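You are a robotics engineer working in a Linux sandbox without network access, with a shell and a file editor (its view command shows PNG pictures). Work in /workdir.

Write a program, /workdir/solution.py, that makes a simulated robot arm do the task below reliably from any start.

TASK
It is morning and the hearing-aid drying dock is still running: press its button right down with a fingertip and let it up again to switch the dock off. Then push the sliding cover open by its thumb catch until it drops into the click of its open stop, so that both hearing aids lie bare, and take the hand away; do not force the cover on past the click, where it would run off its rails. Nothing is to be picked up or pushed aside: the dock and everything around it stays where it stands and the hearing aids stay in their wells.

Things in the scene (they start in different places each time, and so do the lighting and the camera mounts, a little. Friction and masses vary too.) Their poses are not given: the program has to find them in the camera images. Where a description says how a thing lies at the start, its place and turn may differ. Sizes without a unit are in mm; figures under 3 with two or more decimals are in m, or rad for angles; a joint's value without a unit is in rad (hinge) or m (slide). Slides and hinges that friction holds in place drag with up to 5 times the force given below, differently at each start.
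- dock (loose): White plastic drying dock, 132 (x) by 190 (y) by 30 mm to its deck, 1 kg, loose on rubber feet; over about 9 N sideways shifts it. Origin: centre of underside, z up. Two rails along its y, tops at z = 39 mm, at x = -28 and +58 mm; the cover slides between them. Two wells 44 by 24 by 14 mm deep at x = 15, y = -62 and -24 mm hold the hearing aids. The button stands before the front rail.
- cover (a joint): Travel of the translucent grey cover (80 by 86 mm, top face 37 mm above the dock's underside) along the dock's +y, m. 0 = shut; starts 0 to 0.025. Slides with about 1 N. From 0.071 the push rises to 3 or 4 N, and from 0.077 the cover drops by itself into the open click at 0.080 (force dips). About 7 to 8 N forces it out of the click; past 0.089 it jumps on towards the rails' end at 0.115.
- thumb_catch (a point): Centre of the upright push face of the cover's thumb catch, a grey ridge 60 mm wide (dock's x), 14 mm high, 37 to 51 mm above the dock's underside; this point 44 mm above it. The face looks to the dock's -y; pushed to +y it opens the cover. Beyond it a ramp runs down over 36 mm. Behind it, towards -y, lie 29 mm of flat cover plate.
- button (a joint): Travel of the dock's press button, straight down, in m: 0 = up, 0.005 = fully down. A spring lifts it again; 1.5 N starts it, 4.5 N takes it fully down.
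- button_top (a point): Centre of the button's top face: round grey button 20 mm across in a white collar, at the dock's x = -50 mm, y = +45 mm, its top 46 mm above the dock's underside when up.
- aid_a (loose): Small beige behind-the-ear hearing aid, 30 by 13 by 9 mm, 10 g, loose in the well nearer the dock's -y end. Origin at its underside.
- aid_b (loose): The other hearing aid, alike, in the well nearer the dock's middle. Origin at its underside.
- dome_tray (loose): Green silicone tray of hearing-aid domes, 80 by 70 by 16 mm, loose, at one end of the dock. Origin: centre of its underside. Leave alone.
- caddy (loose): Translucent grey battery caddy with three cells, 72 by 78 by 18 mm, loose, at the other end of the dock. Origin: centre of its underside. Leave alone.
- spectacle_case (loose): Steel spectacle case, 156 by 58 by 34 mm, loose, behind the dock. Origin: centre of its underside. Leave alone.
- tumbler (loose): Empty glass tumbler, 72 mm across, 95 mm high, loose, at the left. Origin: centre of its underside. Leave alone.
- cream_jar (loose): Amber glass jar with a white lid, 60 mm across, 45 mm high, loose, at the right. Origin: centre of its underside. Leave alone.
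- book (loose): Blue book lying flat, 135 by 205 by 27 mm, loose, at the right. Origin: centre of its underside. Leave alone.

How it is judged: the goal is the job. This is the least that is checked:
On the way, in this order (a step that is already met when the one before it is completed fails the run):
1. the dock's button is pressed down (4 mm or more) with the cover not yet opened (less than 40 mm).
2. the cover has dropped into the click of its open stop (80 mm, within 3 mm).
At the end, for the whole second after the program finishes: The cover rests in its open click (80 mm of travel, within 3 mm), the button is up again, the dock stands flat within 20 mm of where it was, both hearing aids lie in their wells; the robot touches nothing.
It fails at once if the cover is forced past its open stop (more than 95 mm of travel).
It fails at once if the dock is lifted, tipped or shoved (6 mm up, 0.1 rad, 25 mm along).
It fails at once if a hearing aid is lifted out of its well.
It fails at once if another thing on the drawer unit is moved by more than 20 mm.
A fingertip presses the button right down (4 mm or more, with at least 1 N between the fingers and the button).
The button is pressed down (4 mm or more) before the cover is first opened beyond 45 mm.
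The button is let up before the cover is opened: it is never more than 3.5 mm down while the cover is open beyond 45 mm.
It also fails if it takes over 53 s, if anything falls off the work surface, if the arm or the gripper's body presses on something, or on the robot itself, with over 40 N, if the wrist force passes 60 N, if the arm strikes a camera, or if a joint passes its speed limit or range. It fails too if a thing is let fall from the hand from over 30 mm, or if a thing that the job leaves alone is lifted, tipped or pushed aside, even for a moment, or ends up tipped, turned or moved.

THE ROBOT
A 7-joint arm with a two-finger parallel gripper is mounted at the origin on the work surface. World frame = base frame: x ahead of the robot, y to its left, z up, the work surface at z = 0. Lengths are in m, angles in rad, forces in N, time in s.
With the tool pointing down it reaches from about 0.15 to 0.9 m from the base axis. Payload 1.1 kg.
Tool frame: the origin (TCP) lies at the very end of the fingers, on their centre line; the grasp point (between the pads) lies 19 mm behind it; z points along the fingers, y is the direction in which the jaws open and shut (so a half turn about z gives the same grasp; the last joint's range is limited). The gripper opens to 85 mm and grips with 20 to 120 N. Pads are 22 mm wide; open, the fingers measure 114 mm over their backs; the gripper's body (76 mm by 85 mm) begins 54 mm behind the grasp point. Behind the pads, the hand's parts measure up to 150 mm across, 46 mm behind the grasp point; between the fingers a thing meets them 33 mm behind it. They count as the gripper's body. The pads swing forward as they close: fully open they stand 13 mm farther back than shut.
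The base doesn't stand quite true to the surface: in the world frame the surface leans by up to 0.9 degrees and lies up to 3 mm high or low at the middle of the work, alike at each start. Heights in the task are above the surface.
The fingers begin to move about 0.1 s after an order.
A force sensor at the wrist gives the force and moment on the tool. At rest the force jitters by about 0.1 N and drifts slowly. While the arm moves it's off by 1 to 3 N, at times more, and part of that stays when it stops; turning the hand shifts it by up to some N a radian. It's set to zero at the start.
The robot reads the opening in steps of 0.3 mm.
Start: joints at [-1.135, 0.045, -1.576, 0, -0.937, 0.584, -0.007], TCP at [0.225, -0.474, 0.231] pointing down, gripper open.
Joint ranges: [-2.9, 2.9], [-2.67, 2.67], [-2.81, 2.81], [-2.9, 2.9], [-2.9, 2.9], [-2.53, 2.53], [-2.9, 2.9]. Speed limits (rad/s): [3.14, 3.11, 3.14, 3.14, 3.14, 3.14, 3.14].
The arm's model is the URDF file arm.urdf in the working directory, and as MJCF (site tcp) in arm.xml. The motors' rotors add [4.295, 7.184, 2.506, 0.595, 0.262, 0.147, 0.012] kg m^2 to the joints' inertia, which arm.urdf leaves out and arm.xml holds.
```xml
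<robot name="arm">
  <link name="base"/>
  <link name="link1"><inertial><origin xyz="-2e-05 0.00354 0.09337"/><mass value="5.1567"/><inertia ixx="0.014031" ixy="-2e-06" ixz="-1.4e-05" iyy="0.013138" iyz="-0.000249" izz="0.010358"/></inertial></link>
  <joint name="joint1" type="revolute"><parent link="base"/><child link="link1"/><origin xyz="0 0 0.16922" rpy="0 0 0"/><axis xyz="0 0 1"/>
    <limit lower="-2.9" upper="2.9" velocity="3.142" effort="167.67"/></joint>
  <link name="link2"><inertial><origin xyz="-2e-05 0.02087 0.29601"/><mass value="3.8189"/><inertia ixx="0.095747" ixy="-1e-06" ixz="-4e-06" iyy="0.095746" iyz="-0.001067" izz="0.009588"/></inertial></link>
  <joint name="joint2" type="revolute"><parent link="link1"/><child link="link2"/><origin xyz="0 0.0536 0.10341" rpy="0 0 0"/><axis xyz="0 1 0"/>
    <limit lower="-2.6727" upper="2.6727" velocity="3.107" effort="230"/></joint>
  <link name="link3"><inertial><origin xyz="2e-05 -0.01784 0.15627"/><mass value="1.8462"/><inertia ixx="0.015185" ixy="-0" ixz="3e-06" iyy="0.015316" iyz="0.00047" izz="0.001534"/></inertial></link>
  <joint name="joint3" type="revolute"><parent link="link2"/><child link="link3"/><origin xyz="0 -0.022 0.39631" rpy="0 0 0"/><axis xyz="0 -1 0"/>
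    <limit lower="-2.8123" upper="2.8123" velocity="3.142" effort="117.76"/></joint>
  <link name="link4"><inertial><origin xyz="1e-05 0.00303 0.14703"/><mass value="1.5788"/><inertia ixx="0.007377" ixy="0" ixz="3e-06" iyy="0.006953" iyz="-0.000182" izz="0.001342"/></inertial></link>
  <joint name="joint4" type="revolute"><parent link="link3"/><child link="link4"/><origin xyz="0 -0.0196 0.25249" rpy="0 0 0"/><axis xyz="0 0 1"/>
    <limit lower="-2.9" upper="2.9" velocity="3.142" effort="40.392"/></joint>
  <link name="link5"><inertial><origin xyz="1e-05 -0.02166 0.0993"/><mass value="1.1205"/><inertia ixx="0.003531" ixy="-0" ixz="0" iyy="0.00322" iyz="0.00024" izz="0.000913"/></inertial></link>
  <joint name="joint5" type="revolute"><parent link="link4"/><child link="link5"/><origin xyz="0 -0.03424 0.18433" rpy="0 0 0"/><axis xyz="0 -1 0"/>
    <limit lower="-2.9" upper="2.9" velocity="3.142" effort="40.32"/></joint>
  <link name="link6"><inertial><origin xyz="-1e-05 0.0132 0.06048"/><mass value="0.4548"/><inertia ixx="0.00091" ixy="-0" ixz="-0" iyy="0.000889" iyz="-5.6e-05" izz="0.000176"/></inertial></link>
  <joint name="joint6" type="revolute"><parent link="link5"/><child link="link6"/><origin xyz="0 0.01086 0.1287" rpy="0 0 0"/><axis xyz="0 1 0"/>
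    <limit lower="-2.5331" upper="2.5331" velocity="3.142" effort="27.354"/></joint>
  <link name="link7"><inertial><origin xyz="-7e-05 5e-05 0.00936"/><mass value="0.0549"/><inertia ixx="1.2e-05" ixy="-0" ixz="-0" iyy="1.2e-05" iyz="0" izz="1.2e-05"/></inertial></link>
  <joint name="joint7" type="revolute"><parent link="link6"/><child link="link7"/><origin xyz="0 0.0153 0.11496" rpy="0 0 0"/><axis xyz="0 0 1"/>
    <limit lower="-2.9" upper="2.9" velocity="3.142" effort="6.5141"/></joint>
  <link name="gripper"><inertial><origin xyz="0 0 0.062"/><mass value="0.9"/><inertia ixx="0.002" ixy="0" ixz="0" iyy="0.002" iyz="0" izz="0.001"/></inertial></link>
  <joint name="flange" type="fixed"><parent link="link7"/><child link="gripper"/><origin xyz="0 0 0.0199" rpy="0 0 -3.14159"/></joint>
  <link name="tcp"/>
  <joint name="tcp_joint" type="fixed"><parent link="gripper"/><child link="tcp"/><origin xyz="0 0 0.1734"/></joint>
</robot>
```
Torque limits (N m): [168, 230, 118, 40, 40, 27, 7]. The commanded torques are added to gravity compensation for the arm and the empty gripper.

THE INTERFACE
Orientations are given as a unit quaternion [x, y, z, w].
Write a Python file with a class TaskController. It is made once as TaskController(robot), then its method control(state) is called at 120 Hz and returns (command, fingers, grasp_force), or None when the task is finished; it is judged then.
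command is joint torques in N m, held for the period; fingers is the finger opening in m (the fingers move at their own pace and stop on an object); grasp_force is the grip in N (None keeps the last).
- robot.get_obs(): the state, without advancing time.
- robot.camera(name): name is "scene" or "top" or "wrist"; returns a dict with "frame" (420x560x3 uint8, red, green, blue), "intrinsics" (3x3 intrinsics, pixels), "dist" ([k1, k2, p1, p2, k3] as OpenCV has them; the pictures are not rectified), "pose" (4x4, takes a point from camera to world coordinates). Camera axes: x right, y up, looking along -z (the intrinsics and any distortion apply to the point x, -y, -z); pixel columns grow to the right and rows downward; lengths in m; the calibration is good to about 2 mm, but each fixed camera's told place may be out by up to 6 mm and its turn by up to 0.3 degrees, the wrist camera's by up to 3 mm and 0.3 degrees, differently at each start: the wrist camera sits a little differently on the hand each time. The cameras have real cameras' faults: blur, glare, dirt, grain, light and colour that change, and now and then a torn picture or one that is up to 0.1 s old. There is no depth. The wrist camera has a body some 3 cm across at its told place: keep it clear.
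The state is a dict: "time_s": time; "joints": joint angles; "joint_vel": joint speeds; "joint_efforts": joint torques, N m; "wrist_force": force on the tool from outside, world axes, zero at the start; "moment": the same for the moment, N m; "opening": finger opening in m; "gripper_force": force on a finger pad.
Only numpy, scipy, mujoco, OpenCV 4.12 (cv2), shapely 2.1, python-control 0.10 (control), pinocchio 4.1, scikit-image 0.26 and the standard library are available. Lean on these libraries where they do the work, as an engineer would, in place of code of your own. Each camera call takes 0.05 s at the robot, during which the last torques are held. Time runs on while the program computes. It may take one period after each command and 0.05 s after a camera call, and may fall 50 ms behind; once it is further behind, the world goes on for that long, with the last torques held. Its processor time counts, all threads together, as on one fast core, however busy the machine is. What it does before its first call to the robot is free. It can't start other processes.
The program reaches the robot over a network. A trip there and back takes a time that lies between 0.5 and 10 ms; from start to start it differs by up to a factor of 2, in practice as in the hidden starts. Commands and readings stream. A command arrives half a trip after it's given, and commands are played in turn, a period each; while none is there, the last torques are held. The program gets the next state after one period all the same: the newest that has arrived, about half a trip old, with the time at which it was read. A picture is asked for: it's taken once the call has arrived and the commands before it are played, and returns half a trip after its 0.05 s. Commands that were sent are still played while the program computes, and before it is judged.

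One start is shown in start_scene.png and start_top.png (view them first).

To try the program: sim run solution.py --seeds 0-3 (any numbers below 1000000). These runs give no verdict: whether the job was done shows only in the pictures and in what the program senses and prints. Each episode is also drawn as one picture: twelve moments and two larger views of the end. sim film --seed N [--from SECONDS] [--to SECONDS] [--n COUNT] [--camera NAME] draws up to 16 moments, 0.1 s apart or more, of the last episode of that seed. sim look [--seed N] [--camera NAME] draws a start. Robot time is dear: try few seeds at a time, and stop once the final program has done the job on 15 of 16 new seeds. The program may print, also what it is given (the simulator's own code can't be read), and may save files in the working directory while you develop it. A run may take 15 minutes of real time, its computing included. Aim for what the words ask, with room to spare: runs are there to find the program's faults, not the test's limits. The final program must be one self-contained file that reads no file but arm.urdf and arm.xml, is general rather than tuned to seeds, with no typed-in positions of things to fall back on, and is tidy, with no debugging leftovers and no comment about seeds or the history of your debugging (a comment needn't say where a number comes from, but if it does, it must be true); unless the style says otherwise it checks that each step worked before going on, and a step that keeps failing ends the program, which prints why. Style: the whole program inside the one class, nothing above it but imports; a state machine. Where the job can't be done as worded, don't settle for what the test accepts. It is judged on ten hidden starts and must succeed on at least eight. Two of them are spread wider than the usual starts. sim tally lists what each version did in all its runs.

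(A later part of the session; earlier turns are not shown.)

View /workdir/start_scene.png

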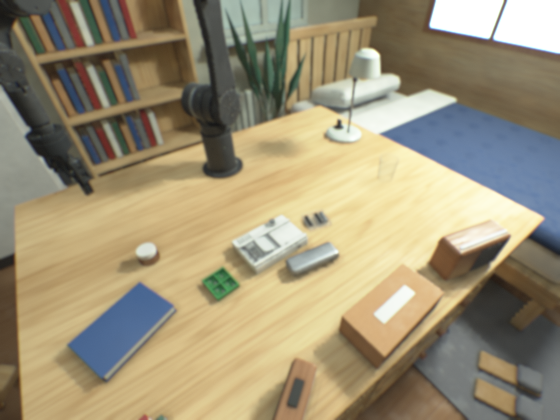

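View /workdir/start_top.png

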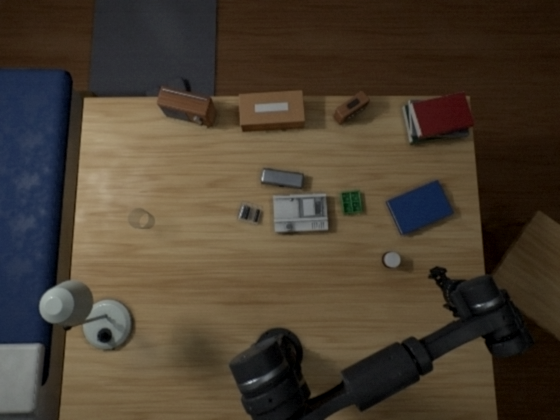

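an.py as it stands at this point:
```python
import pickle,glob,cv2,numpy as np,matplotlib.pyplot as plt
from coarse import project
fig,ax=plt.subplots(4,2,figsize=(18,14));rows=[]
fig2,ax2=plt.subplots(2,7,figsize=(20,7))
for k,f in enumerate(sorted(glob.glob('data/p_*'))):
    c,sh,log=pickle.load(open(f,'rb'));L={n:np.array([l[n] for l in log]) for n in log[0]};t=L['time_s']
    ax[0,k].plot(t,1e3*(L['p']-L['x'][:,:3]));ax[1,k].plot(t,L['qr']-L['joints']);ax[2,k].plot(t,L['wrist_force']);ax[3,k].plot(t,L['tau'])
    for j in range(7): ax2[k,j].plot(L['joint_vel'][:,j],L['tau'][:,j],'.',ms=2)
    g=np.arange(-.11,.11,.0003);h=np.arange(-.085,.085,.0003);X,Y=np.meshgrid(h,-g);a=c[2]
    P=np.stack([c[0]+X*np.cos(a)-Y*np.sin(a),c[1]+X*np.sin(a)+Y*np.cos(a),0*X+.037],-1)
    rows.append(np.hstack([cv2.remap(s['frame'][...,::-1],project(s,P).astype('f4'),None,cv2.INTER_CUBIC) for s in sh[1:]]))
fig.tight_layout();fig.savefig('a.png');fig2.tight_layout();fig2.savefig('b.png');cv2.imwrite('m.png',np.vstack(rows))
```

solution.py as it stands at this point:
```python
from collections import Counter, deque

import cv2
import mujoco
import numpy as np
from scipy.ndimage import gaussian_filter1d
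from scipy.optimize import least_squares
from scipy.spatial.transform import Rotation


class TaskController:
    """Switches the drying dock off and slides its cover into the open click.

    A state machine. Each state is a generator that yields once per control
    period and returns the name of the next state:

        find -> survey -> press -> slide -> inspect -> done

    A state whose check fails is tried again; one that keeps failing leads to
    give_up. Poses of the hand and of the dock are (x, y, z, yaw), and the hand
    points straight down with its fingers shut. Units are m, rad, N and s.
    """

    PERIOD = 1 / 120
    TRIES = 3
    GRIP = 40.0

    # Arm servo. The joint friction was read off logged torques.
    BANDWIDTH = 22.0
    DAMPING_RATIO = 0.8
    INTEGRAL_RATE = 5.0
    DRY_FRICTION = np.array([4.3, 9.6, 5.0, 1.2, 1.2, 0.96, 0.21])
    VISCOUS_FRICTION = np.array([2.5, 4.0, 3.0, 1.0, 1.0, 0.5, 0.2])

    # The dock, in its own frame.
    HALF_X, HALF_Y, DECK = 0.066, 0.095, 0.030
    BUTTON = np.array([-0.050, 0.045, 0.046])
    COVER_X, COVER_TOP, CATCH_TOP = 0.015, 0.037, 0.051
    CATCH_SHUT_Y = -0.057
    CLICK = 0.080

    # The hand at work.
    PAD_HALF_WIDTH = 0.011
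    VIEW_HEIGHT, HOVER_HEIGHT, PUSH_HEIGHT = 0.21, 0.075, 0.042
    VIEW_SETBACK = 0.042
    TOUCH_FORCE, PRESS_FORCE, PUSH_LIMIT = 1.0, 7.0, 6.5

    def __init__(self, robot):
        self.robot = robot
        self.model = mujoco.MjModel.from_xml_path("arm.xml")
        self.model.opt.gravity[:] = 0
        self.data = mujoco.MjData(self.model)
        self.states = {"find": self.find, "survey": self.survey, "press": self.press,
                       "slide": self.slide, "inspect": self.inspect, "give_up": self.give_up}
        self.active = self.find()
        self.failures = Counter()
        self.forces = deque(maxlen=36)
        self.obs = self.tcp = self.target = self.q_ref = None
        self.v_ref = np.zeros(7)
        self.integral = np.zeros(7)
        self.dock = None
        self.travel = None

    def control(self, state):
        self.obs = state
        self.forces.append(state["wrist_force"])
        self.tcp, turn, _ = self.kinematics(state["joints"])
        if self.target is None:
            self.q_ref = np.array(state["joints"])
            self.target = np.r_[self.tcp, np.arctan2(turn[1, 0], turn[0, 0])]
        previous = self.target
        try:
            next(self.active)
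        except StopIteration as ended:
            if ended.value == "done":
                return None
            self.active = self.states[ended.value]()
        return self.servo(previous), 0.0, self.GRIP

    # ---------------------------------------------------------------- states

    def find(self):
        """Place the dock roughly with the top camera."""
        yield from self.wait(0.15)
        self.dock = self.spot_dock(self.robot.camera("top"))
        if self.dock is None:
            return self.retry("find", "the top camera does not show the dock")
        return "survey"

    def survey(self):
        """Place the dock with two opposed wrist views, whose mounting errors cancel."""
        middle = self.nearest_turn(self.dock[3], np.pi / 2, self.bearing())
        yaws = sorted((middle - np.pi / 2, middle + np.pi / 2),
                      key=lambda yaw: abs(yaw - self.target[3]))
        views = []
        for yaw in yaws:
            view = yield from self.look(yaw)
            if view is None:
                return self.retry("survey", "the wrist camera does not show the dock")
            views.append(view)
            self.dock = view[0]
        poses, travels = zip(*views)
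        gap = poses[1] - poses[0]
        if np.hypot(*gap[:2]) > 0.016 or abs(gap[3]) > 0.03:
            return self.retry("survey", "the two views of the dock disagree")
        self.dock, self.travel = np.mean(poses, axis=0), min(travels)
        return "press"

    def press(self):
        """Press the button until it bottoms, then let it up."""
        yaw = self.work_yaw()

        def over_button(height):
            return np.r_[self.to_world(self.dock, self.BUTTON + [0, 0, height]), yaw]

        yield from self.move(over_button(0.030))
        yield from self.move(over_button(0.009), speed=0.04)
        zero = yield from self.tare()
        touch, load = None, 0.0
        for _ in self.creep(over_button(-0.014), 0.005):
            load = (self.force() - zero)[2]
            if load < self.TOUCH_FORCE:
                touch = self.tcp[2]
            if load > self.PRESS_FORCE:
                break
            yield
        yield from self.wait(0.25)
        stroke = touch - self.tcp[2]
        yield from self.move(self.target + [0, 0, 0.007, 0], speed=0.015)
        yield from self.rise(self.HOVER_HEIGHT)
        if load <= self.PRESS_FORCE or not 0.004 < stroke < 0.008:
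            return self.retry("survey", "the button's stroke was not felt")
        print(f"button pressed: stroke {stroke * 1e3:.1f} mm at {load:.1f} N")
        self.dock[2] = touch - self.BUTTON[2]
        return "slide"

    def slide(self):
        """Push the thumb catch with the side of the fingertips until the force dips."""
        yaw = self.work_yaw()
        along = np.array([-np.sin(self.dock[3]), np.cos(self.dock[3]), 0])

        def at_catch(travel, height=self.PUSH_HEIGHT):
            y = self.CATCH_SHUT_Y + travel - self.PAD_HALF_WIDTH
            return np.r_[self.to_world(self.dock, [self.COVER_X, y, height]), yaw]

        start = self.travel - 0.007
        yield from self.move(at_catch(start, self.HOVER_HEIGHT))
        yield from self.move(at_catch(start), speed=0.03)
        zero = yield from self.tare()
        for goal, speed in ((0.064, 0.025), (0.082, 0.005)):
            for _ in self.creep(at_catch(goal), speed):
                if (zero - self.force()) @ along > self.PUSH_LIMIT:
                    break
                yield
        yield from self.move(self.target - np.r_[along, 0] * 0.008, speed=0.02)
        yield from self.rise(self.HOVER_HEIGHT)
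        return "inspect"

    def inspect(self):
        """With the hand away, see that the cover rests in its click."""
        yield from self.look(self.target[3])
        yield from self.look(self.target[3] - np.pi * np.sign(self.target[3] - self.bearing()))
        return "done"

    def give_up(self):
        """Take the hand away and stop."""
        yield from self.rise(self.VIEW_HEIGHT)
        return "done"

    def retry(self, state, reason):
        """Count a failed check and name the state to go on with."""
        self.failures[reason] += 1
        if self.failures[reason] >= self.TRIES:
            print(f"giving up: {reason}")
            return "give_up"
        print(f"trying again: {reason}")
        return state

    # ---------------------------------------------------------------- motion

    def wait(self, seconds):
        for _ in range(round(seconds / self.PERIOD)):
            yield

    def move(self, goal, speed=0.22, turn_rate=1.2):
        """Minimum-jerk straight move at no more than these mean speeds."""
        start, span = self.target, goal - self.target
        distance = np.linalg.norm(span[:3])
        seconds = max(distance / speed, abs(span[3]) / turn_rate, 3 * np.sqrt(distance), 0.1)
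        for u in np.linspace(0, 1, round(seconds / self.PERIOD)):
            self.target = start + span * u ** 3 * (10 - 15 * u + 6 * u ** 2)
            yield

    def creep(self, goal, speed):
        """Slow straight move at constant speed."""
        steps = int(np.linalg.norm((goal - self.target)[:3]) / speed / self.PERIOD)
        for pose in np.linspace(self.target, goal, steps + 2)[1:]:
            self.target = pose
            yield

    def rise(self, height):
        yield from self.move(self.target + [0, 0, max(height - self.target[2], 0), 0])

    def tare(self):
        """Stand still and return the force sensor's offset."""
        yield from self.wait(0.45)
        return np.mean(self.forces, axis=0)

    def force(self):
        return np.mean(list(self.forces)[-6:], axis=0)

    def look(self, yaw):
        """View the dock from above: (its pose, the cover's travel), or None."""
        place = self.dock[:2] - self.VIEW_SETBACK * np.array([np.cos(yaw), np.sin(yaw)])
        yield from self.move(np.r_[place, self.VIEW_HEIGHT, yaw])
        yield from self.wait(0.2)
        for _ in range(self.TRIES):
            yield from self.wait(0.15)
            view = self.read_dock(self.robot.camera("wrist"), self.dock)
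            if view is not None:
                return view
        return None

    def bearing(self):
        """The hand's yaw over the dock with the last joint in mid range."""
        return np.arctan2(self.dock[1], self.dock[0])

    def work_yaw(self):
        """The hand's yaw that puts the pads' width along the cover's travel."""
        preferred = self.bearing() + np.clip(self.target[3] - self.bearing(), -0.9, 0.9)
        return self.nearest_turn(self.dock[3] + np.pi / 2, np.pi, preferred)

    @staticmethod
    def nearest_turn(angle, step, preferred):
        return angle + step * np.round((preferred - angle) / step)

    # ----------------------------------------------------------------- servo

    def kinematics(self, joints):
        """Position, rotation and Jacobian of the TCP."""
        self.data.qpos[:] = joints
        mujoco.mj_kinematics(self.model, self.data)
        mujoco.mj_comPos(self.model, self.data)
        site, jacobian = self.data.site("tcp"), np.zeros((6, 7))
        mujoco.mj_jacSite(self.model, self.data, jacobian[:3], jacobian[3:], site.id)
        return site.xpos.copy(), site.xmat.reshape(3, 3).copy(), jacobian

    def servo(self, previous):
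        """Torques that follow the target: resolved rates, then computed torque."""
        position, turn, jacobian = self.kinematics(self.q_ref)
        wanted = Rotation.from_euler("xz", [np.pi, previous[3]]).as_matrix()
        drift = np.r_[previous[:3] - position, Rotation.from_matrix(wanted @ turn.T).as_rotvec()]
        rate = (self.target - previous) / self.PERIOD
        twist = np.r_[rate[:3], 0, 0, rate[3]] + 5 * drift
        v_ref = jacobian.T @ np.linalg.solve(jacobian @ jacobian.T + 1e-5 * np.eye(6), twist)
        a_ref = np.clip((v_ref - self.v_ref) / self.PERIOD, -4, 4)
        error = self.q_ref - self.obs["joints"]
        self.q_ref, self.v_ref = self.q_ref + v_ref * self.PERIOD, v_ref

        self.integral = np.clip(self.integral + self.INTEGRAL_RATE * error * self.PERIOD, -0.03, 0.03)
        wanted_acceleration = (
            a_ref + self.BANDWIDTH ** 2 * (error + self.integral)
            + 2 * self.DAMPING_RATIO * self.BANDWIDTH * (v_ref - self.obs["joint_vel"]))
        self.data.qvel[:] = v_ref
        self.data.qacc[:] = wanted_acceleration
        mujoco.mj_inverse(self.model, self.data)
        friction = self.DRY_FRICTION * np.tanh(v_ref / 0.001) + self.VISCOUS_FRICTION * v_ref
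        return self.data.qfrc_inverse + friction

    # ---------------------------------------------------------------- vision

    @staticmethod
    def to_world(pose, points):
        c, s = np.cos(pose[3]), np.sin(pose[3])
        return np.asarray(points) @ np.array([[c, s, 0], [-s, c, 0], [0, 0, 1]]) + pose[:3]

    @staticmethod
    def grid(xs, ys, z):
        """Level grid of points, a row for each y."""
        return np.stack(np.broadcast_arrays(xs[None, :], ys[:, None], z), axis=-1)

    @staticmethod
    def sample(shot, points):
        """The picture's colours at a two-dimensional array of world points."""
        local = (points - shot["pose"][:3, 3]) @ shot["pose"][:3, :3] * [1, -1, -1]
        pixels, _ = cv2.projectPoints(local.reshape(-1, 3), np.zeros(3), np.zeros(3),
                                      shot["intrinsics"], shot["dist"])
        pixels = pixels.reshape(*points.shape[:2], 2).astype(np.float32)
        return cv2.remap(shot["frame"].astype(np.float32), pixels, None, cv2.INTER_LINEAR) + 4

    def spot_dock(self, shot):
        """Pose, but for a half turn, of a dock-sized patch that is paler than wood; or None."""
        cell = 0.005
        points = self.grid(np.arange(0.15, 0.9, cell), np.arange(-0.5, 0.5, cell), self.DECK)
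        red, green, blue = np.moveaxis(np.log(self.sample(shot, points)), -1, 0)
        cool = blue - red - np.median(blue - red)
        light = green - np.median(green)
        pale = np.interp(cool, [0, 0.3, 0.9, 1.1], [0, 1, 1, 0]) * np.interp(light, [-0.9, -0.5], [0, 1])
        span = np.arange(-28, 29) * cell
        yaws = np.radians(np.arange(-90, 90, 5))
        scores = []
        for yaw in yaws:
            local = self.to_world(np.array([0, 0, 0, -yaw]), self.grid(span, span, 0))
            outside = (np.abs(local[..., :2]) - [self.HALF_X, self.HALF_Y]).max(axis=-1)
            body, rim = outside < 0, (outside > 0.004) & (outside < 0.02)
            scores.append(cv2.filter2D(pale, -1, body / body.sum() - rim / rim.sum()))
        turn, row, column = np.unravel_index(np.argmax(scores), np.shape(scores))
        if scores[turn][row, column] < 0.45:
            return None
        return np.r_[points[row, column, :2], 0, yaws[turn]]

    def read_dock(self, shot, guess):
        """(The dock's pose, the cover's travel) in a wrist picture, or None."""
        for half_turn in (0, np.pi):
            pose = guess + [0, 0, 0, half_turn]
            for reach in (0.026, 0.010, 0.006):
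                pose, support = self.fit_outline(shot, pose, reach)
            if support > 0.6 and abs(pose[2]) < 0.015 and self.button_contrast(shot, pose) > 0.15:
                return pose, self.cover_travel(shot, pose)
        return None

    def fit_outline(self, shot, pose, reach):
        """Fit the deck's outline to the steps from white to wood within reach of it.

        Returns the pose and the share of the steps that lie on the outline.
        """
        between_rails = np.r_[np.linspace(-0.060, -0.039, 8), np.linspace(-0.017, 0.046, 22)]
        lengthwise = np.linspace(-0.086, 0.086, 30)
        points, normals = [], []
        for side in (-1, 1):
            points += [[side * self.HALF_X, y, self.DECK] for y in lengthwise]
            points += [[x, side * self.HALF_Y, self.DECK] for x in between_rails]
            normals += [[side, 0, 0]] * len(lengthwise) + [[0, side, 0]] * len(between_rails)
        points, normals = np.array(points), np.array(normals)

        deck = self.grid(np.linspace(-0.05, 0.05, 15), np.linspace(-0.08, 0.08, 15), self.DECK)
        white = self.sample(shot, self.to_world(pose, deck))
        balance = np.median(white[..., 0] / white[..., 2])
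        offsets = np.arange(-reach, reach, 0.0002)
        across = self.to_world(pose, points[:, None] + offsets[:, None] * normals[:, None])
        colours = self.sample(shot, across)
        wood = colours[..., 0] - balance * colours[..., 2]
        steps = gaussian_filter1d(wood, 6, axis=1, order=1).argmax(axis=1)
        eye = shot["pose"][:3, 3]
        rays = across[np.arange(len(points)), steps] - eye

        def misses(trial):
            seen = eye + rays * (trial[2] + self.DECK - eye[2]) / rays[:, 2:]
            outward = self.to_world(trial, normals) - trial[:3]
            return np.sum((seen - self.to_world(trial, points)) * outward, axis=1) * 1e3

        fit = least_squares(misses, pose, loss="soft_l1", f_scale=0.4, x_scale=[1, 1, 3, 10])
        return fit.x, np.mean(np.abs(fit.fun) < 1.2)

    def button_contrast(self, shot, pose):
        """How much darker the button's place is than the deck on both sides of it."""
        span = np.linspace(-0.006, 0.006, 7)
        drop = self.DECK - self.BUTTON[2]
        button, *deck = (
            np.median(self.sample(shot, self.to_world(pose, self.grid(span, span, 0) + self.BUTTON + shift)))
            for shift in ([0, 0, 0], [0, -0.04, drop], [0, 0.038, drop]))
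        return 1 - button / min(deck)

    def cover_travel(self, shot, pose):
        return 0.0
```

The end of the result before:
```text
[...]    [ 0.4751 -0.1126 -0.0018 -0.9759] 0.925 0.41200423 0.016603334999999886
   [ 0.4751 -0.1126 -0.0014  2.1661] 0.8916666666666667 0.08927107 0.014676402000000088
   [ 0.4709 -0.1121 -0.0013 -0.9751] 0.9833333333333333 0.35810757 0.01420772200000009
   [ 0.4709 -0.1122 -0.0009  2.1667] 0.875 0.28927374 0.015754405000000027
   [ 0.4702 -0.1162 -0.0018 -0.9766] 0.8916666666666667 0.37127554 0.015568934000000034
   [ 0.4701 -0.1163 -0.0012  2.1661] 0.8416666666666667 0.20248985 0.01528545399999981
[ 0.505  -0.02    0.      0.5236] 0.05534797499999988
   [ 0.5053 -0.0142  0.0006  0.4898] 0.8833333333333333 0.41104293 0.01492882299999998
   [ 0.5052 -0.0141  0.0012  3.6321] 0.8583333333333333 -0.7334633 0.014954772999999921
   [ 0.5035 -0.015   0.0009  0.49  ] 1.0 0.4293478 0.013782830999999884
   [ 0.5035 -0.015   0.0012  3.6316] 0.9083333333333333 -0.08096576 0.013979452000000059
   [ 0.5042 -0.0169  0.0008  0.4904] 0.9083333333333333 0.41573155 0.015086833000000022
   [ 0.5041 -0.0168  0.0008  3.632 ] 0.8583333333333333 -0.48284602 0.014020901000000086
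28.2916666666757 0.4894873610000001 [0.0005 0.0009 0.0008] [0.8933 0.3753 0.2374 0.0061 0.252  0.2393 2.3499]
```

```bash
cd /workdir; cat solution.py devtail.py > dev.py; sim run dev.py --seeds 2-3; cat > an.py <<'E'
import pickle,glob,cv2,sys,os,numpy as np,matplotlib.pyplot as plt
from solution import TaskController as T
fs=sorted(glob.glob('data/r_*'),key=os.path.getmtime)[-int(sys.argv[1]):]
fig,ax=plt.subplots(len(fs),4,figsize=(20,max(3*len(fs),8)),squeeze=False);rows=[]
for k,f in enumerate(fs):
    dock,sh,log=pickle.load(open(f,'rb'));L={n:np.array([l[n] for l in log]) for n in log[0]};t=L['time_s']
    ax[k,0].plot(t,1e3*(L['tcp']-L['target'][:,:3]));ax[k,0].set_title(f)
    m=(L['state']=='press')&(L['tcp'][:,2]<.058);ax[k,1].plot(L['tcp'][m,2]*1e3,L['wrist_force'][m])
    al=np.array([-np.sin(dock[3]),np.cos(dock[3]),0]);m=(L['state']=='slide')&(L['tcp'][:,2]<.05)
    y=((L['tcp'][m]-dock[:3])@al+T.PAD_HALF_WIDTH-T.CATCH_SHUT_Y)*1e3
    for j in (2,3): ax[k,j].plot(y,-L['wrist_force'][m]@al,y,L['wrist_force'][m,2],lw=.8);ax[k,j].grid()
    ax[k,3].set_xlim(62,86);ax[k,1].grid()
fig.tight_layout();fig.savefig('a.png')
E
cat > rect.py <<'E'
import pickle,glob,cv2,sys,os,numpy as np
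from solution import TaskController as T
fs=sorted(glob.glob('data/r_*'),key=os.path.getmtime)[-int(sys.argv[1]):];ims=[];st=float(sys.argv[2]);n=int(sys.argv[3])
for f in fs:
    dock,sh,log=pickle.load(open(f,'rb'))
    for s in sh:
        if s['name']=='wrist':
            p=s['res'][0] if s.get('res') else s['guess']
            ims.append(T.sample(s,T.to_world(p,T.grid(np.arange(-.075,.075,st),-np.arange(-.105,.105,st),.037)))[...,::-1])
ims+=[ims[0]*0]*(-len(ims)%n)
cv2.imwrite('m.png',np.vstack([np.hstack(ims[i:i+n]) for i in range(0,len(ims),n)]).clip(0,255).astype('u1'))
E
python an.py 2; python rect.py 2 .000333 4
```

View /workdir/a.png

View /workdir/m.png

```text
seed 2: ran (6.44 s)
  peaks (forces smoothed over 0.04 s; joint_speed as a share of its limit): {'wrist_N': 0.59, 'joint_speed': 0.64}
  printed:
    view None
    view None
    view None
    trying again: the wrist camera does not show the dock
    view None
    view None
    view None
    trying again: the wrist camera does not show the dock
    view None
    view None
    view None
    giving up: the wrist camera does not show the dock
    id 168113
seed 3: ran (28.57 s)
  peaks (forces smoothed over 0.04 s; joint_speed as a share of its limit): {'wrist_N': 9.85, 'joint_speed': 0.72}
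  printed:
    view ([505.2, -13.9, 0.8, 28.1], 0.0)
    view ([504.3, -17.1, 1.1, 28.1], 0.0)
    button pressed: stroke 5.0 mm at 7.6 N
    view ([504.2, -17.2, 1.1, 28.1], 0.0)
    view ([505.3, -14.0, 0.8, 28.1], 0.0)
    id 167824
seed 2 drawn, picture: /workdir/pics/film_7_2.png
seed 3 drawn, picture: /workdir/pics/film_7_3.png
2 run
```

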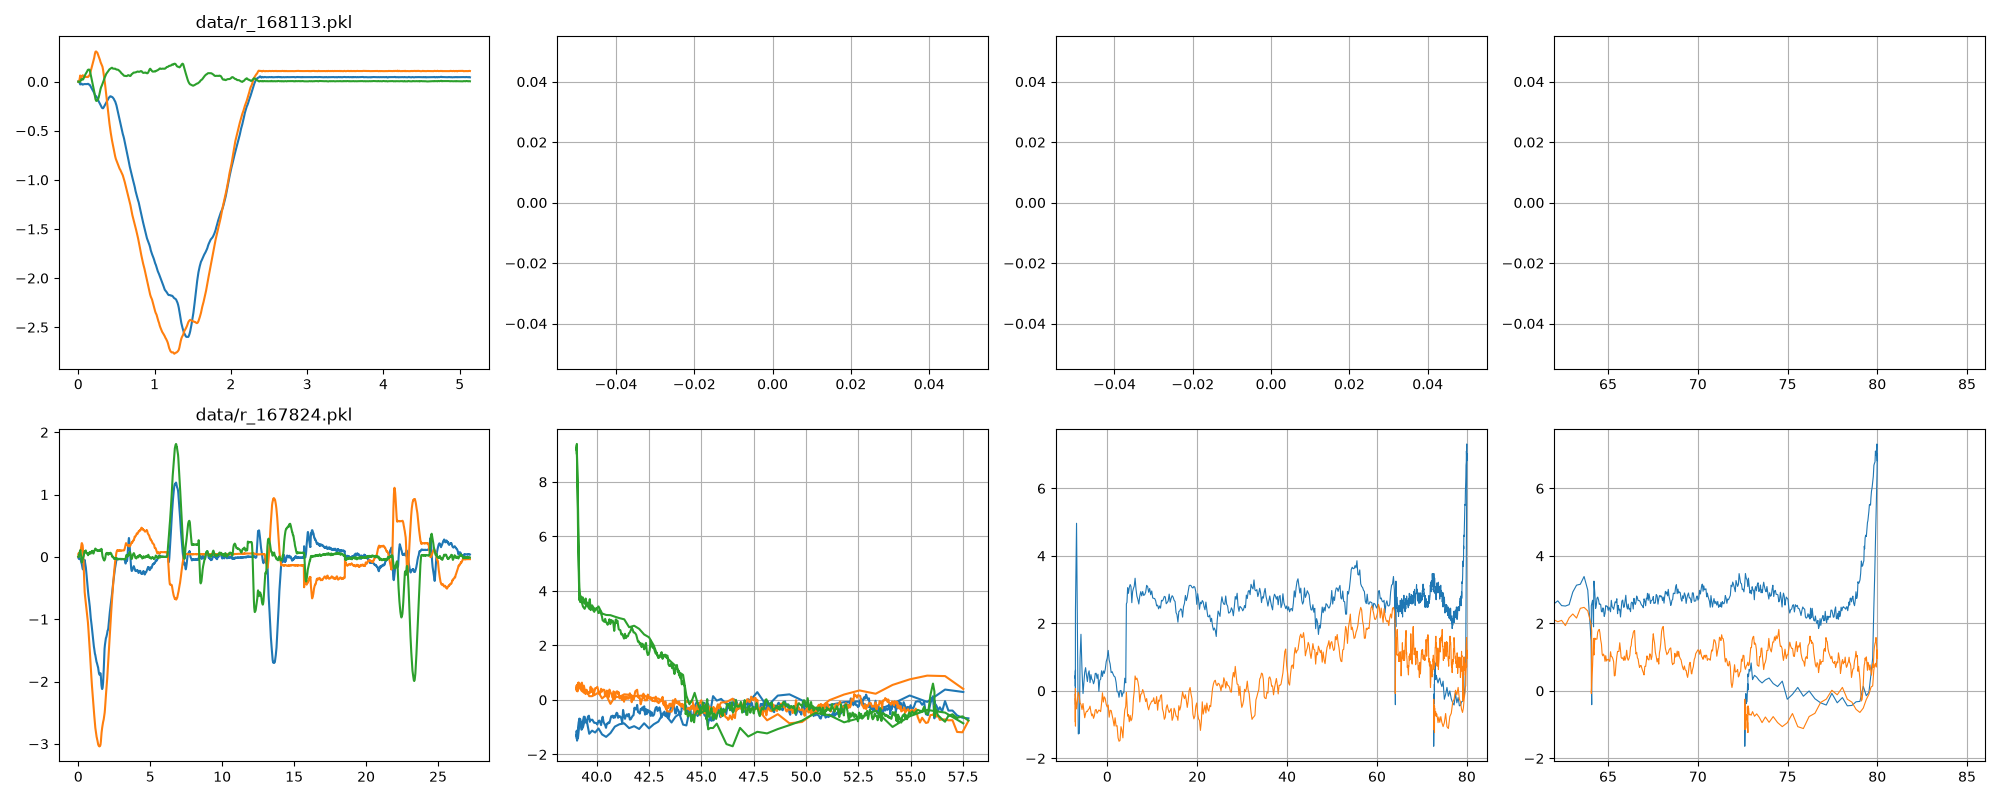

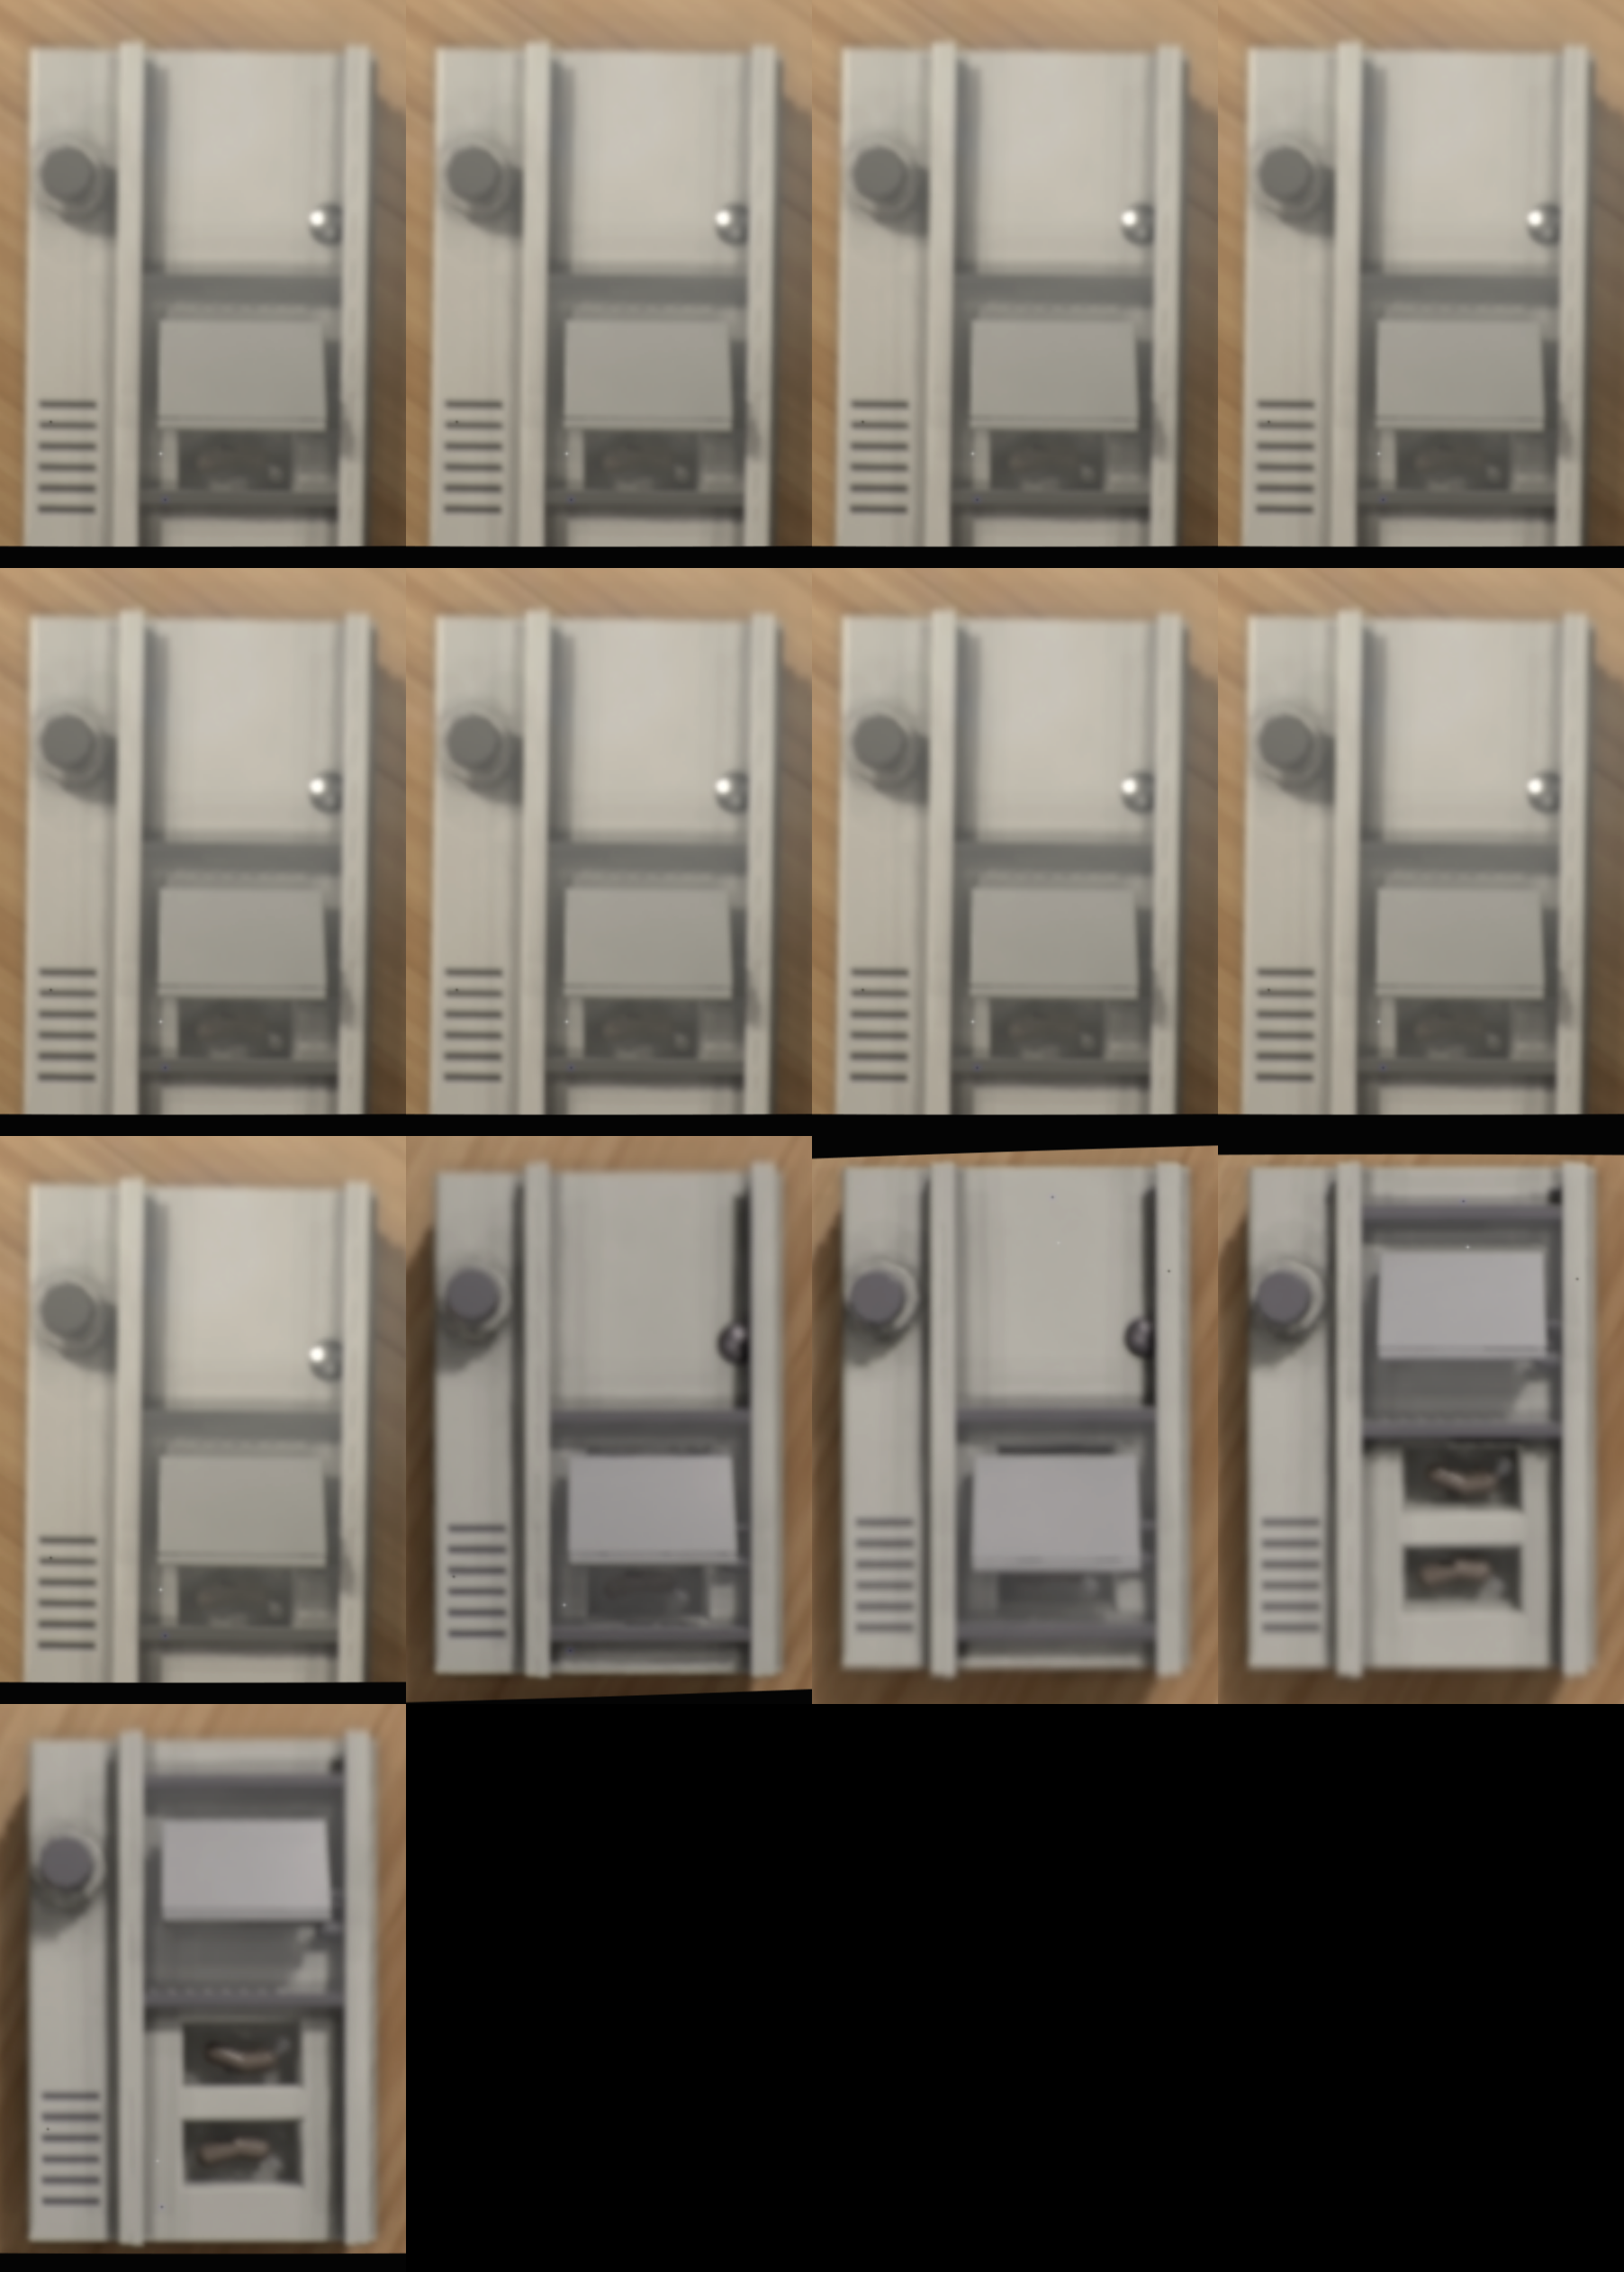

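```bash
cd /workdir; cat > prof.py <<'E'
import pickle,glob,numpy as np,matplotlib.pyplot as plt
from scipy.ndimage import gaussian_filter1d as g
from scipy.signal import find_peaks
from solution import TaskController as T
c=T(None);V=[]
for f in sorted(glob.glob('data/p_*')):
    _,sh,_=pickle.load(open(f,'rb'));gs=c.spot_dock(sh[0]);V+=[(s,gs) for s in sh[1:]]
V+=[(s,s['guess']) for s in pickle.load(open('data/r_167824.pkl','rb'))[1][1:]]
ys=np.arange(-.1,.1,.0002)
for s,gs in V:
    p=c.read_dock(s,gs)[0]
    for z,xs in ((.037,(-.01,.04)),(.051,(-.01,.04)),(.03,(-.057,-.043))):
        L=np.log(c.sample(s,c.to_world(p,c.grid(np.linspace(*xs,20),ys,z))).mean(-1));d=g(L,4,axis=0,order=1).mean(1)*5
        if z==.03: i=find_peaks(-L.mean(1),prominence=.1)[0];print('vents',np.round(ys[i]*1e3,1));continue
        i=find_peaks(abs(d),height=.04)[0];print(z,' '.join('%.1f(%+.2f)'%(ys[k]*1e3,d[k]) for k in i))
    print()
E
python prof.py
```

```text
0.037 -94.2(+0.33) -80.8(-0.13) -75.8(+0.05) -47.2(+0.12) -7.8(-0.06) -1.4(-0.06) 9.0(+0.12) 13.8(+0.05) 89.0(-0.16)
0.051 -92.0(+0.34) -79.2(-0.13) -74.6(+0.05) -47.4(+0.13) -9.8(-0.06) -3.8(-0.06) 6.2(+0.13) 10.8(+0.05) 82.4(-0.16) 93.2(-0.12)
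vents [-97.2 -80.  -72.  -63.8 -56.  -48.2 -40.2  39.8]

0.037 -92.8(+0.26) -80.6(-0.16) -75.4(+0.04) -71.4(+0.06) -68.2(-0.07) -49.6(+0.17) -7.8(-0.06) -0.4(-0.05) 9.4(+0.08) 13.6(+0.05) 92.8(-0.10)
0.051 -88.2(+0.27) -76.6(-0.16) -71.6(+0.04) -68.0(+0.05) -64.8(-0.06) -47.0(+0.17) -7.4(-0.06) -0.4(-0.05) 8.8(+0.07) 13.0(+0.06) 88.2(-0.10)
vents [-79.6 -71.6 -63.8 -55.8 -47.8 -39.8  38.6]

0.037 -97.4(+0.05) -95.0(-0.07) -91.6(+0.08) -83.6(+0.08) -79.2(-0.05) -70.6(+0.07) -65.4(-0.06) -53.0(+0.14) -8.4(-0.04) -0.2(-0.09) 10.0(+0.06) 14.2(+0.06) 94.4(-0.11)
0.051 -94.8(+0.05) -92.4(-0.09) -89.4(+0.05) -87.2(-0.07) -83.8(+0.08) -76.4(+0.08) -72.0(-0.05) -64.0(+0.07) -58.8(-0.06) -47.2(+0.14) -4.8(-0.04) 3.0(-0.09) 12.8(+0.06) 16.8(+0.06) 93.0(-0.11)
vents [-79.4 -71.6 -64.  -55.8 -47.8 -39.8  35.6]

0.037 -94.4(+0.37) -89.6(-0.13) -85.2(-0.10) -81.4(+0.10) -78.4(+0.04) -73.8(-0.06) -52.4(+0.20) -47.2(+0.05) -12.8(-0.18) -6.0(-0.05) -0.2(+0.06) 3.6(+0.10) 8.2(+0.05) 74.8(-0.20) 86.6(-0.27)
0.051 -92.8(+0.37) -88.0(-0.13) -83.8(-0.10) -80.2(+0.10) -77.4(+0.05) -73.2(-0.06) -52.8(+0.20) -47.8(+0.05) -15.2(-0.19) -8.6(-0.05) -3.0(+0.06) 0.6(+0.10) 5.0(+0.05) 68.0(-0.20) 79.6(-0.26)
vents [-79.8 -71.8 -64.  -56.  -48.  -40.   31.8  39.6]

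0.037 -93.0(+0.32) -88.4(-0.12) -85.6(-0.10) -81.0(+0.09) -54.6(+0.20) -13.0(-0.21) -9.8(+0.04) -5.2(-0.05) -0.2(+0.07) 3.8(+0.10) 8.0(+0.06) 92.4(-0.10)
0.051 -89.0(+0.33) -84.6(-0.13) -82.2(-0.10) -77.6(+0.09) -52.4(+0.21) -13.0(-0.21) -5.4(-0.06) -0.8(+0.07) 3.0(+0.10) 7.2(+0.06) 87.4(-0.10)
vents [-79.4 -71.6 -63.6 -55.6 -47.8 -39.8  32.2]

0.037 -92.6(+0.19) -86.8(-0.09) -57.4(+0.15) -12.8(-0.23) -9.4(+0.09) -5.0(-0.06) -0.2(+0.06) 4.2(+0.08) 8.8(+0.07) 94.0(-0.12)
0.051 -99.0(+0.06) -96.4(-0.06) -85.4(+0.20) -79.8(-0.10) -52.0(+0.16) -9.6(-0.23) -6.4(+0.08) -2.2(-0.06) 2.4(+0.06) 6.4(+0.08) 10.8(+0.07) 92.0(-0.12)
vents [-79.4 -71.4 -63.6 -55.6 -47.6 -39.6  32.2]

0.037 -94.2(+0.35) -89.4(-0.11) -85.4(-0.11) -81.4(+0.09) -78.6(+0.04) -72.4(-0.05) -53.6(+0.19) -48.2(+0.04) -13.0(-0.17) -6.0(-0.05) -0.2(+0.05) 3.4(+0.10) 8.2(+0.05) 92.0(-0.08)
0.051 -98.8(+0.97) -91.6(+0.36) -87.2(-0.11) -83.4(-0.11) -79.4(+0.10) -76.8(+0.05) -71.0(-0.04) -52.8(+0.19) -47.8(+0.05) -14.2(-0.17) -7.4(-0.05) -1.8(+0.05) 1.6(+0.11) 6.2(+0.05) 86.2(-0.08)
vents [-79.8 -71.8 -64.  -56.  -48.  -40.2  31.4]

0.037 -92.4(+0.25) -86.8(-0.13) -56.2(+0.17) -12.6(-0.22) -9.4(+0.08) -5.0(-0.06) 0.2(+0.05) 4.0(+0.09) 9.0(+0.07) 93.8(-0.11) 99.0(-0.31)
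0.051 -86.6(+0.26) -81.4(-0.14) -75.0(+0.04) -52.0(+0.18) -10.6(-0.22) -7.4(+0.08) -3.2(-0.06) 1.6(+0.05) 5.4(+0.09) 10.0(+0.07) 91.2(-0.11) 97.2(-1.44)
vents [-79.2 -71.4 -63.2 -55.4 -47.2 -39.6  31.6]

0.037 -92.4(+0.27) -66.2(-0.11) -53.0(-0.07) -47.2(+0.23) -31.0(-0.16) -18.8(-0.07) -6.0(+0.18) 22.6(+0.14) 27.8(+0.04) 63.2(-0.12) 70.0(-0.07) 74.8(+0.07) 79.2(+0.10) 82.6(+0.07) 93.8(-0.10) 98.6(-1.67)
0.051 -86.8(+0.27) -61.8(-0.11) -49.2(-0.07) -43.6(+0.23) -28.2(-0.16) -16.6(-0.07) -4.2(+0.18) 23.2(+0.14) 28.0(+0.04) 61.8(-0.12) 68.4(-0.07) 73.0(+0.08) 77.2(+0.10) 80.4(+0.07) 91.2(-0.10) 95.6(-1.69)
vents [-79.4 -70.8 -63.2 -55.6 -47.4 -39.2  31.2]

0.037 -98.4(+1.19) -94.2(+0.41) -71.6(-0.17) -56.8(-0.08) -49.0(+0.27) -35.6(-0.23) -27.4(+0.05) -22.8(-0.07) -13.0(+0.09) -5.8(+0.06) 25.0(+0.17) 30.0(+0.04) 62.6(-0.15) 78.6(+0.10) 84.2(+0.04) 92.2(-0.07)
0.051 -95.4(+1.18) -91.4(+0.42) -70.0(-0.17) -55.6(-0.08) -48.4(+0.26) -35.4(-0.22) -27.8(+0.05) -23.2(-0.07) -14.0(+0.08) -7.2(+0.07) 22.4(+0.18) 27.0(+0.04) 58.4(-0.16) 73.6(+0.10) 79.0(+0.04) 86.6(-0.07)
vents [-79.8 -71.8 -63.8 -55.6 -48.  -40.2  38.6]
```

```bash
cd /workdir; python - <<'E'
s=open('solution.py').read()
def between(a,b,new):
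    global s
    i=s.index(a);j=s.index(b,i) if b else len(s);s=s[:i]+new+s[j:]
def rep(a,b):
    global s
    assert s.count(a)==1,a
    s=s.replace(a,b)
between("    # The dock, in its own","    def __init__",'''    # The dock, in its own frame; CATCH_Y is the push face with the cover shut.
    HALF_X, HALF_Y, DECK = 0.066, 0.095, 0.030
    BUTTON, BUTTON_STROKE = np.array([-0.050, 0.045, 0.046]), 0.005
    COVER_X, COVER_TOP = 0.015, 0.037
    CATCH_Y, CATCH_TOP = -0.057, 0.051
    CLICK, CLICK_TOLERANCE = 0.080, 0.0025

    # The hand at work.
    PAD_HALF_WIDTH = 0.011
    VIEW_HEIGHT, VIEW_SETBACK = 0.24, 0.026
    HOVER_HEIGHT, PUSH_HEIGHT = 0.075, 0.042
    TOUCH_FORCE, BUMP_FORCE, PRESS_FORCE = 0.8, 4.0, 6.5
    STOP_RISE, PUSH_LIMIT = 1.5, 8.0

''')
rep('''        self.dock = None
        self.travel = None
''','''        self.dock = self.travel = self.reference_view = None
''')
between("        self.dock, self.travel = np.mean","    def give_up",'''        self.dock, self.travel = np.mean(poses, axis=0), min(travels)
        self.reference_view = yaws[-1], poses[-1]
        return "press"

    def press(self):
        """Press the button until it bottoms, then let it up."""
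        yaw = self.work_yaw()

        def over_button(height):
            return np.r_[self.to_world(self.dock, self.BUTTON + [0, 0, height]), yaw]

        yield from self.move(over_button(0.030))
        yield from self.move(over_button(0.009))
        yield from self.tare()
        top = self.tcp[2]
        for _ in self.creep(over_button(-0.014), 0.005):
            if self.force()[2] < self.TOUCH_FORCE:
                top = self.tcp[2]
            if self.force()[2] > self.PRESS_FORCE:
                break
            yield
        load = self.force()[2]
        yield from self.wait(0.25)
        bottom = followed_to = self.tcp[2]
        for _ in self.creep(self.target + [0, 0, 0.008, 0], 0.010):
            if self.force()[2] > self.TOUCH_FORCE:
                followed_to = self.tcp[2]
            yield
        yield from self.rise(self.HOVER_HEIGHT)
        if load <= self.PRESS_FORCE or not 0.003 < top - bottom < 0.008:
            return self.retry("survey", "the button's full stroke was not felt")
        if followed_to - bottom < 0.0025:
            return self.retry("press", "the button did not follow the fingertip up")
        print(f"button pressed {(top - bottom) * 1e3:.1f} mm with {load:.1f} N and let up")
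        self.dock[2] = bottom + self.BUTTON_STROKE - self.BUTTON[2]
        return "slide"

    def slide(self):
        """Push the thumb catch with the side of the fingertips as far as the click."""
        yaw = self.work_yaw()
        along = np.array([-np.sin(self.dock[3]), np.cos(self.dock[3]), 0])

        def at_catch(travel, height=self.PUSH_HEIGHT):
            y = self.CATCH_Y + travel - self.PAD_HALF_WIDTH
            return np.r_[self.to_world(self.dock, [self.COVER_X, y, height]), yaw]

        start = self.travel - 0.007
        yield from self.move(at_catch(start, self.HOVER_HEIGHT))
        yield from self.tare()
        free = yield from self.guarded(self.move(at_catch(start), 0.025), [0, 0, -1], self.BUMP_FORCE)
        if free:
            yield from self.tare()
            run_up = self.move(at_catch(max(start, self.CLICK - 0.013)), 0.020)
            free = yield from self.guarded(run_up, along, self.PUSH_LIMIT)
            if free:
                yield from self.ease_into_click(at_catch(self.CLICK), along)
            yield from self.move(self.target - 0.006 * np.r_[along, 0], 0.012)
        yield from self.rise(self.HOVER_HEIGHT)
        return "inspect" if free else self.retry("inspect", "the fingertips were blocked")

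    def ease_into_click(self, click, along):
        """Creep over the detent; stop as soon as the force climbs out of its dip."""
        dip = np.inf
        for _ in self.creep(click + 0.0025 * np.r_[along, 0], 0.004):
            push = -self.force() @ along
            if (self.tcp - click[:3]) @ along > -0.0045:
                dip = min(dip, -self.force(18) @ along)
            if push > min(dip + self.STOP_RISE, self.PUSH_LIMIT):
                return
            yield

    def inspect(self):
        """With the hand away, see that the cover is in its click and the dock has stayed."""
        yaw, before = self.reference_view
        view = yield from self.look(yaw)
        if view is None:
            return self.retry("inspect", "the wrist camera does not show the dock")
        pose, self.travel = view
        shift = np.hypot(*(pose - before)[:2])
        print(f"cover at {self.travel * 1e3:.1f} mm, dock moved {shift * 1e3:.1f} mm")
        if shift > 0.005:
            return self.retry("inspect", "the dock has shifted")
        if self.travel > self.CLICK + self.CLICK_TOLERANCE:
            return self.retry("inspect", "the cover is past its click")
        if self.travel < self.CLICK - self.CLICK_TOLERANCE:
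            return self.retry("slide", "the cover is short of its click")
        print("done: the dock is switched off and its cover rests in the click")
        return "done"

''')
between("    def rise(","    def look(",'''    def rise(self, height):
        yield from self.move(self.target + [0, 0, max(height - self.target[2], 0), 0])

    def guarded(self, motion, direction, limit):
        """Run a motion; stop it and return False if it is resisted by more than the limit."""
        for _ in motion:
            if -self.force() @ direction > limit:
                return False
            yield
        return True

    def tare(self):
        """Stand still and take the force sensor's offset."""
        yield from self.wait(0.45)
        self.force_offset = np.mean(self.forces, axis=0)

    def force(self, samples=6):
        """Force on the tool, averaged over the latest samples."""
        return np.mean(list(self.forces)[-samples:], axis=0) - self.force_offset

''')
rep("        self.forces = deque(maxlen=36)\n","        self.forces = deque(maxlen=36)\n        self.force_offset = np.zeros(3)\n")
between("        yield from self.move(np.r_[place","            view = self.read_dock",'''        for step_back in (0, 0.02, 0.05):
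            yield from self.move(np.r_[place, self.VIEW_HEIGHT + step_back, yaw])
            yield from self.wait(0.4)
''')
rep("+ 5 * drift","+ 12 * drift")
between("        for half_turn in","    def fit_outline",'''        pose = guess
        for reach in (0.026, 0.010):
            pose, _ = self.fit_outline(shot, pose, reach)
        pose = max(pose, pose + [0, 0, 0, np.pi], key=lambda way: self.vent_contrast(shot, way))
        pose, support = self.fit_outline(shot, pose, 0.006)
        if support < 0.65 or abs(pose[2]) > 0.012 or self.vent_contrast(shot, pose) < 0.015:
            return None
        return pose, self.cover_travel(shot, pose)

''')
between("    def button_contrast",None,'''    def profile(self, shot, pose, xs, ys, z):
        """Log brightness along the dock's y, averaged over xs."""
        return np.log(self.sample(shot, self.to_world(pose, self.grid(xs, ys, z)))).mean(axis=(1, 2))

    def vent_contrast(self, shot, pose):
        """Strength of the six vent slots beside the button, which tell the dock's front."""
        ys = np.arange(-0.084, -0.036, 0.0005)
        light = self.profile(shot, pose, np.linspace(-0.057, -0.043, 12), ys, self.DECK)
        return abs(np.mean((light - light.mean()) * np.exp(2j * np.pi * ys / 0.008)))

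    def cover_travel(self, shot, pose):
        """The travel at which the catch's ridge, its plain ramp and the cover's end line up."""
        step = 0.0002
        travels = np.arange(-0.003, 0.125, step)
        xs = self.COVER_X + np.linspace(-0.025, 0.025, 40)

        def edge(y, z):
            light = self.profile(shot, pose, xs, y + travels, z)
            return np.tanh(60 * gaussian_filter1d(light, 4, order=1))

        ridge = edge(self.CATCH_Y, self.CATCH_TOP)
        ramp_foot = -edge(self.CATCH_Y + 0.040, self.COVER_TOP)
        cover_end = edge(0, self.COVER_TOP)
        peaks, _ = find_peaks(ridge[travels < 0.095])
        clutter = [np.abs(ridge[peak + 35:peak + 170]).max() for peak in peaks]
        scores = (2 * ridge + maximum_filter1d(ramp_foot, 13) + maximum_filter1d(cover_end, 13))[peaks]
        return travels[peaks[np.argmax(scores - 2 * np.array(clutter))]]
''')
rep("import gaussian_filter1d","import gaussian_filter1d, maximum_filter1d")
rep("from scipy.spatial","from scipy.signal import find_peaks\nfrom scipy.spatial")
open('solution.py','w').write(s)
E
sed -i 's/CATCH_SHUT_Y/CATCH_Y/' an.py
cat > off.py <<'E'
import pickle,glob,os,numpy as np
from solution import TaskController as T
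np.set_printoptions(precision=1, suppress=True)
c=T(None)
for f in sorted(glob.glob('data/[pr]_*'),key=os.path.getmtime):
    _,sh,_=pickle.load(open(f,'rb'));gs=c.spot_dock(sh[0]);print(f,gs*[1e3,1e3,1e3,57.3])
    for s in sh[1:5]:
        r=c.read_dock(s,gs+[0,0,0,np.pi])
        if r is None: print('   None');continue
        p=r[0];print('  ',(p-[0,0,0,2*np.pi])*[1e3,1e3,1e3,57.3],'c %.1f sup %.2f vent %.3f %.3f'%(r[1]*1e3,c.fit_outline(s,p,.006)[1],c.vent_contrast(s,p),c.vent_contrast(s,p+[0,0,0,np.pi])))
E
python off.py
```

```text
data/p_505_-19.pkl [505. -20.   0.  30.]
   [505.3 -14.2   0.6  28.1] c 4.2 sup 0.89 vent 0.109 0.007
   [503.5 -15.    0.9  28.1] c 4.6 sup 1.00 vent 0.098 0.006
   [504.2 -16.9   0.7  28.1] c 5.0 sup 0.91 vent 0.090 0.003
data/p_480_-109.pkl [ 480. -110.    0.  -55.]
   [ 475.1 -112.6   -1.8  -55.9] c 9.6 sup 0.93 vent 0.117 0.007
   [ 470.9 -112.1   -1.4  -55.9] c 9.8 sup 0.98 vent 0.098 0.005
   [ 470.1 -116.2   -1.6  -55.9] c 10.0 sup 0.88 vent 0.084 0.005
data/r_168113.pkl [ 480. -110.    0.  -55.]
   None
   None
   None
   None
data/r_167824.pkl [505. -20.   0.  30.]
   [505.2 -13.9   0.8  28.1] c 4.2 sup 1.00 vent 0.109 0.005
   [504.3 -17.1   1.1  28.1] c 5.0 sup 1.00 vent 0.088 0.004
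   [504.2 -17.1   1.1  28.1] c 80.2 sup 1.00 vent 0.088 0.014
   [505.3 -14.    0.7  28.2] c 79.4 sup 1.00 vent 0.110 0.008
```

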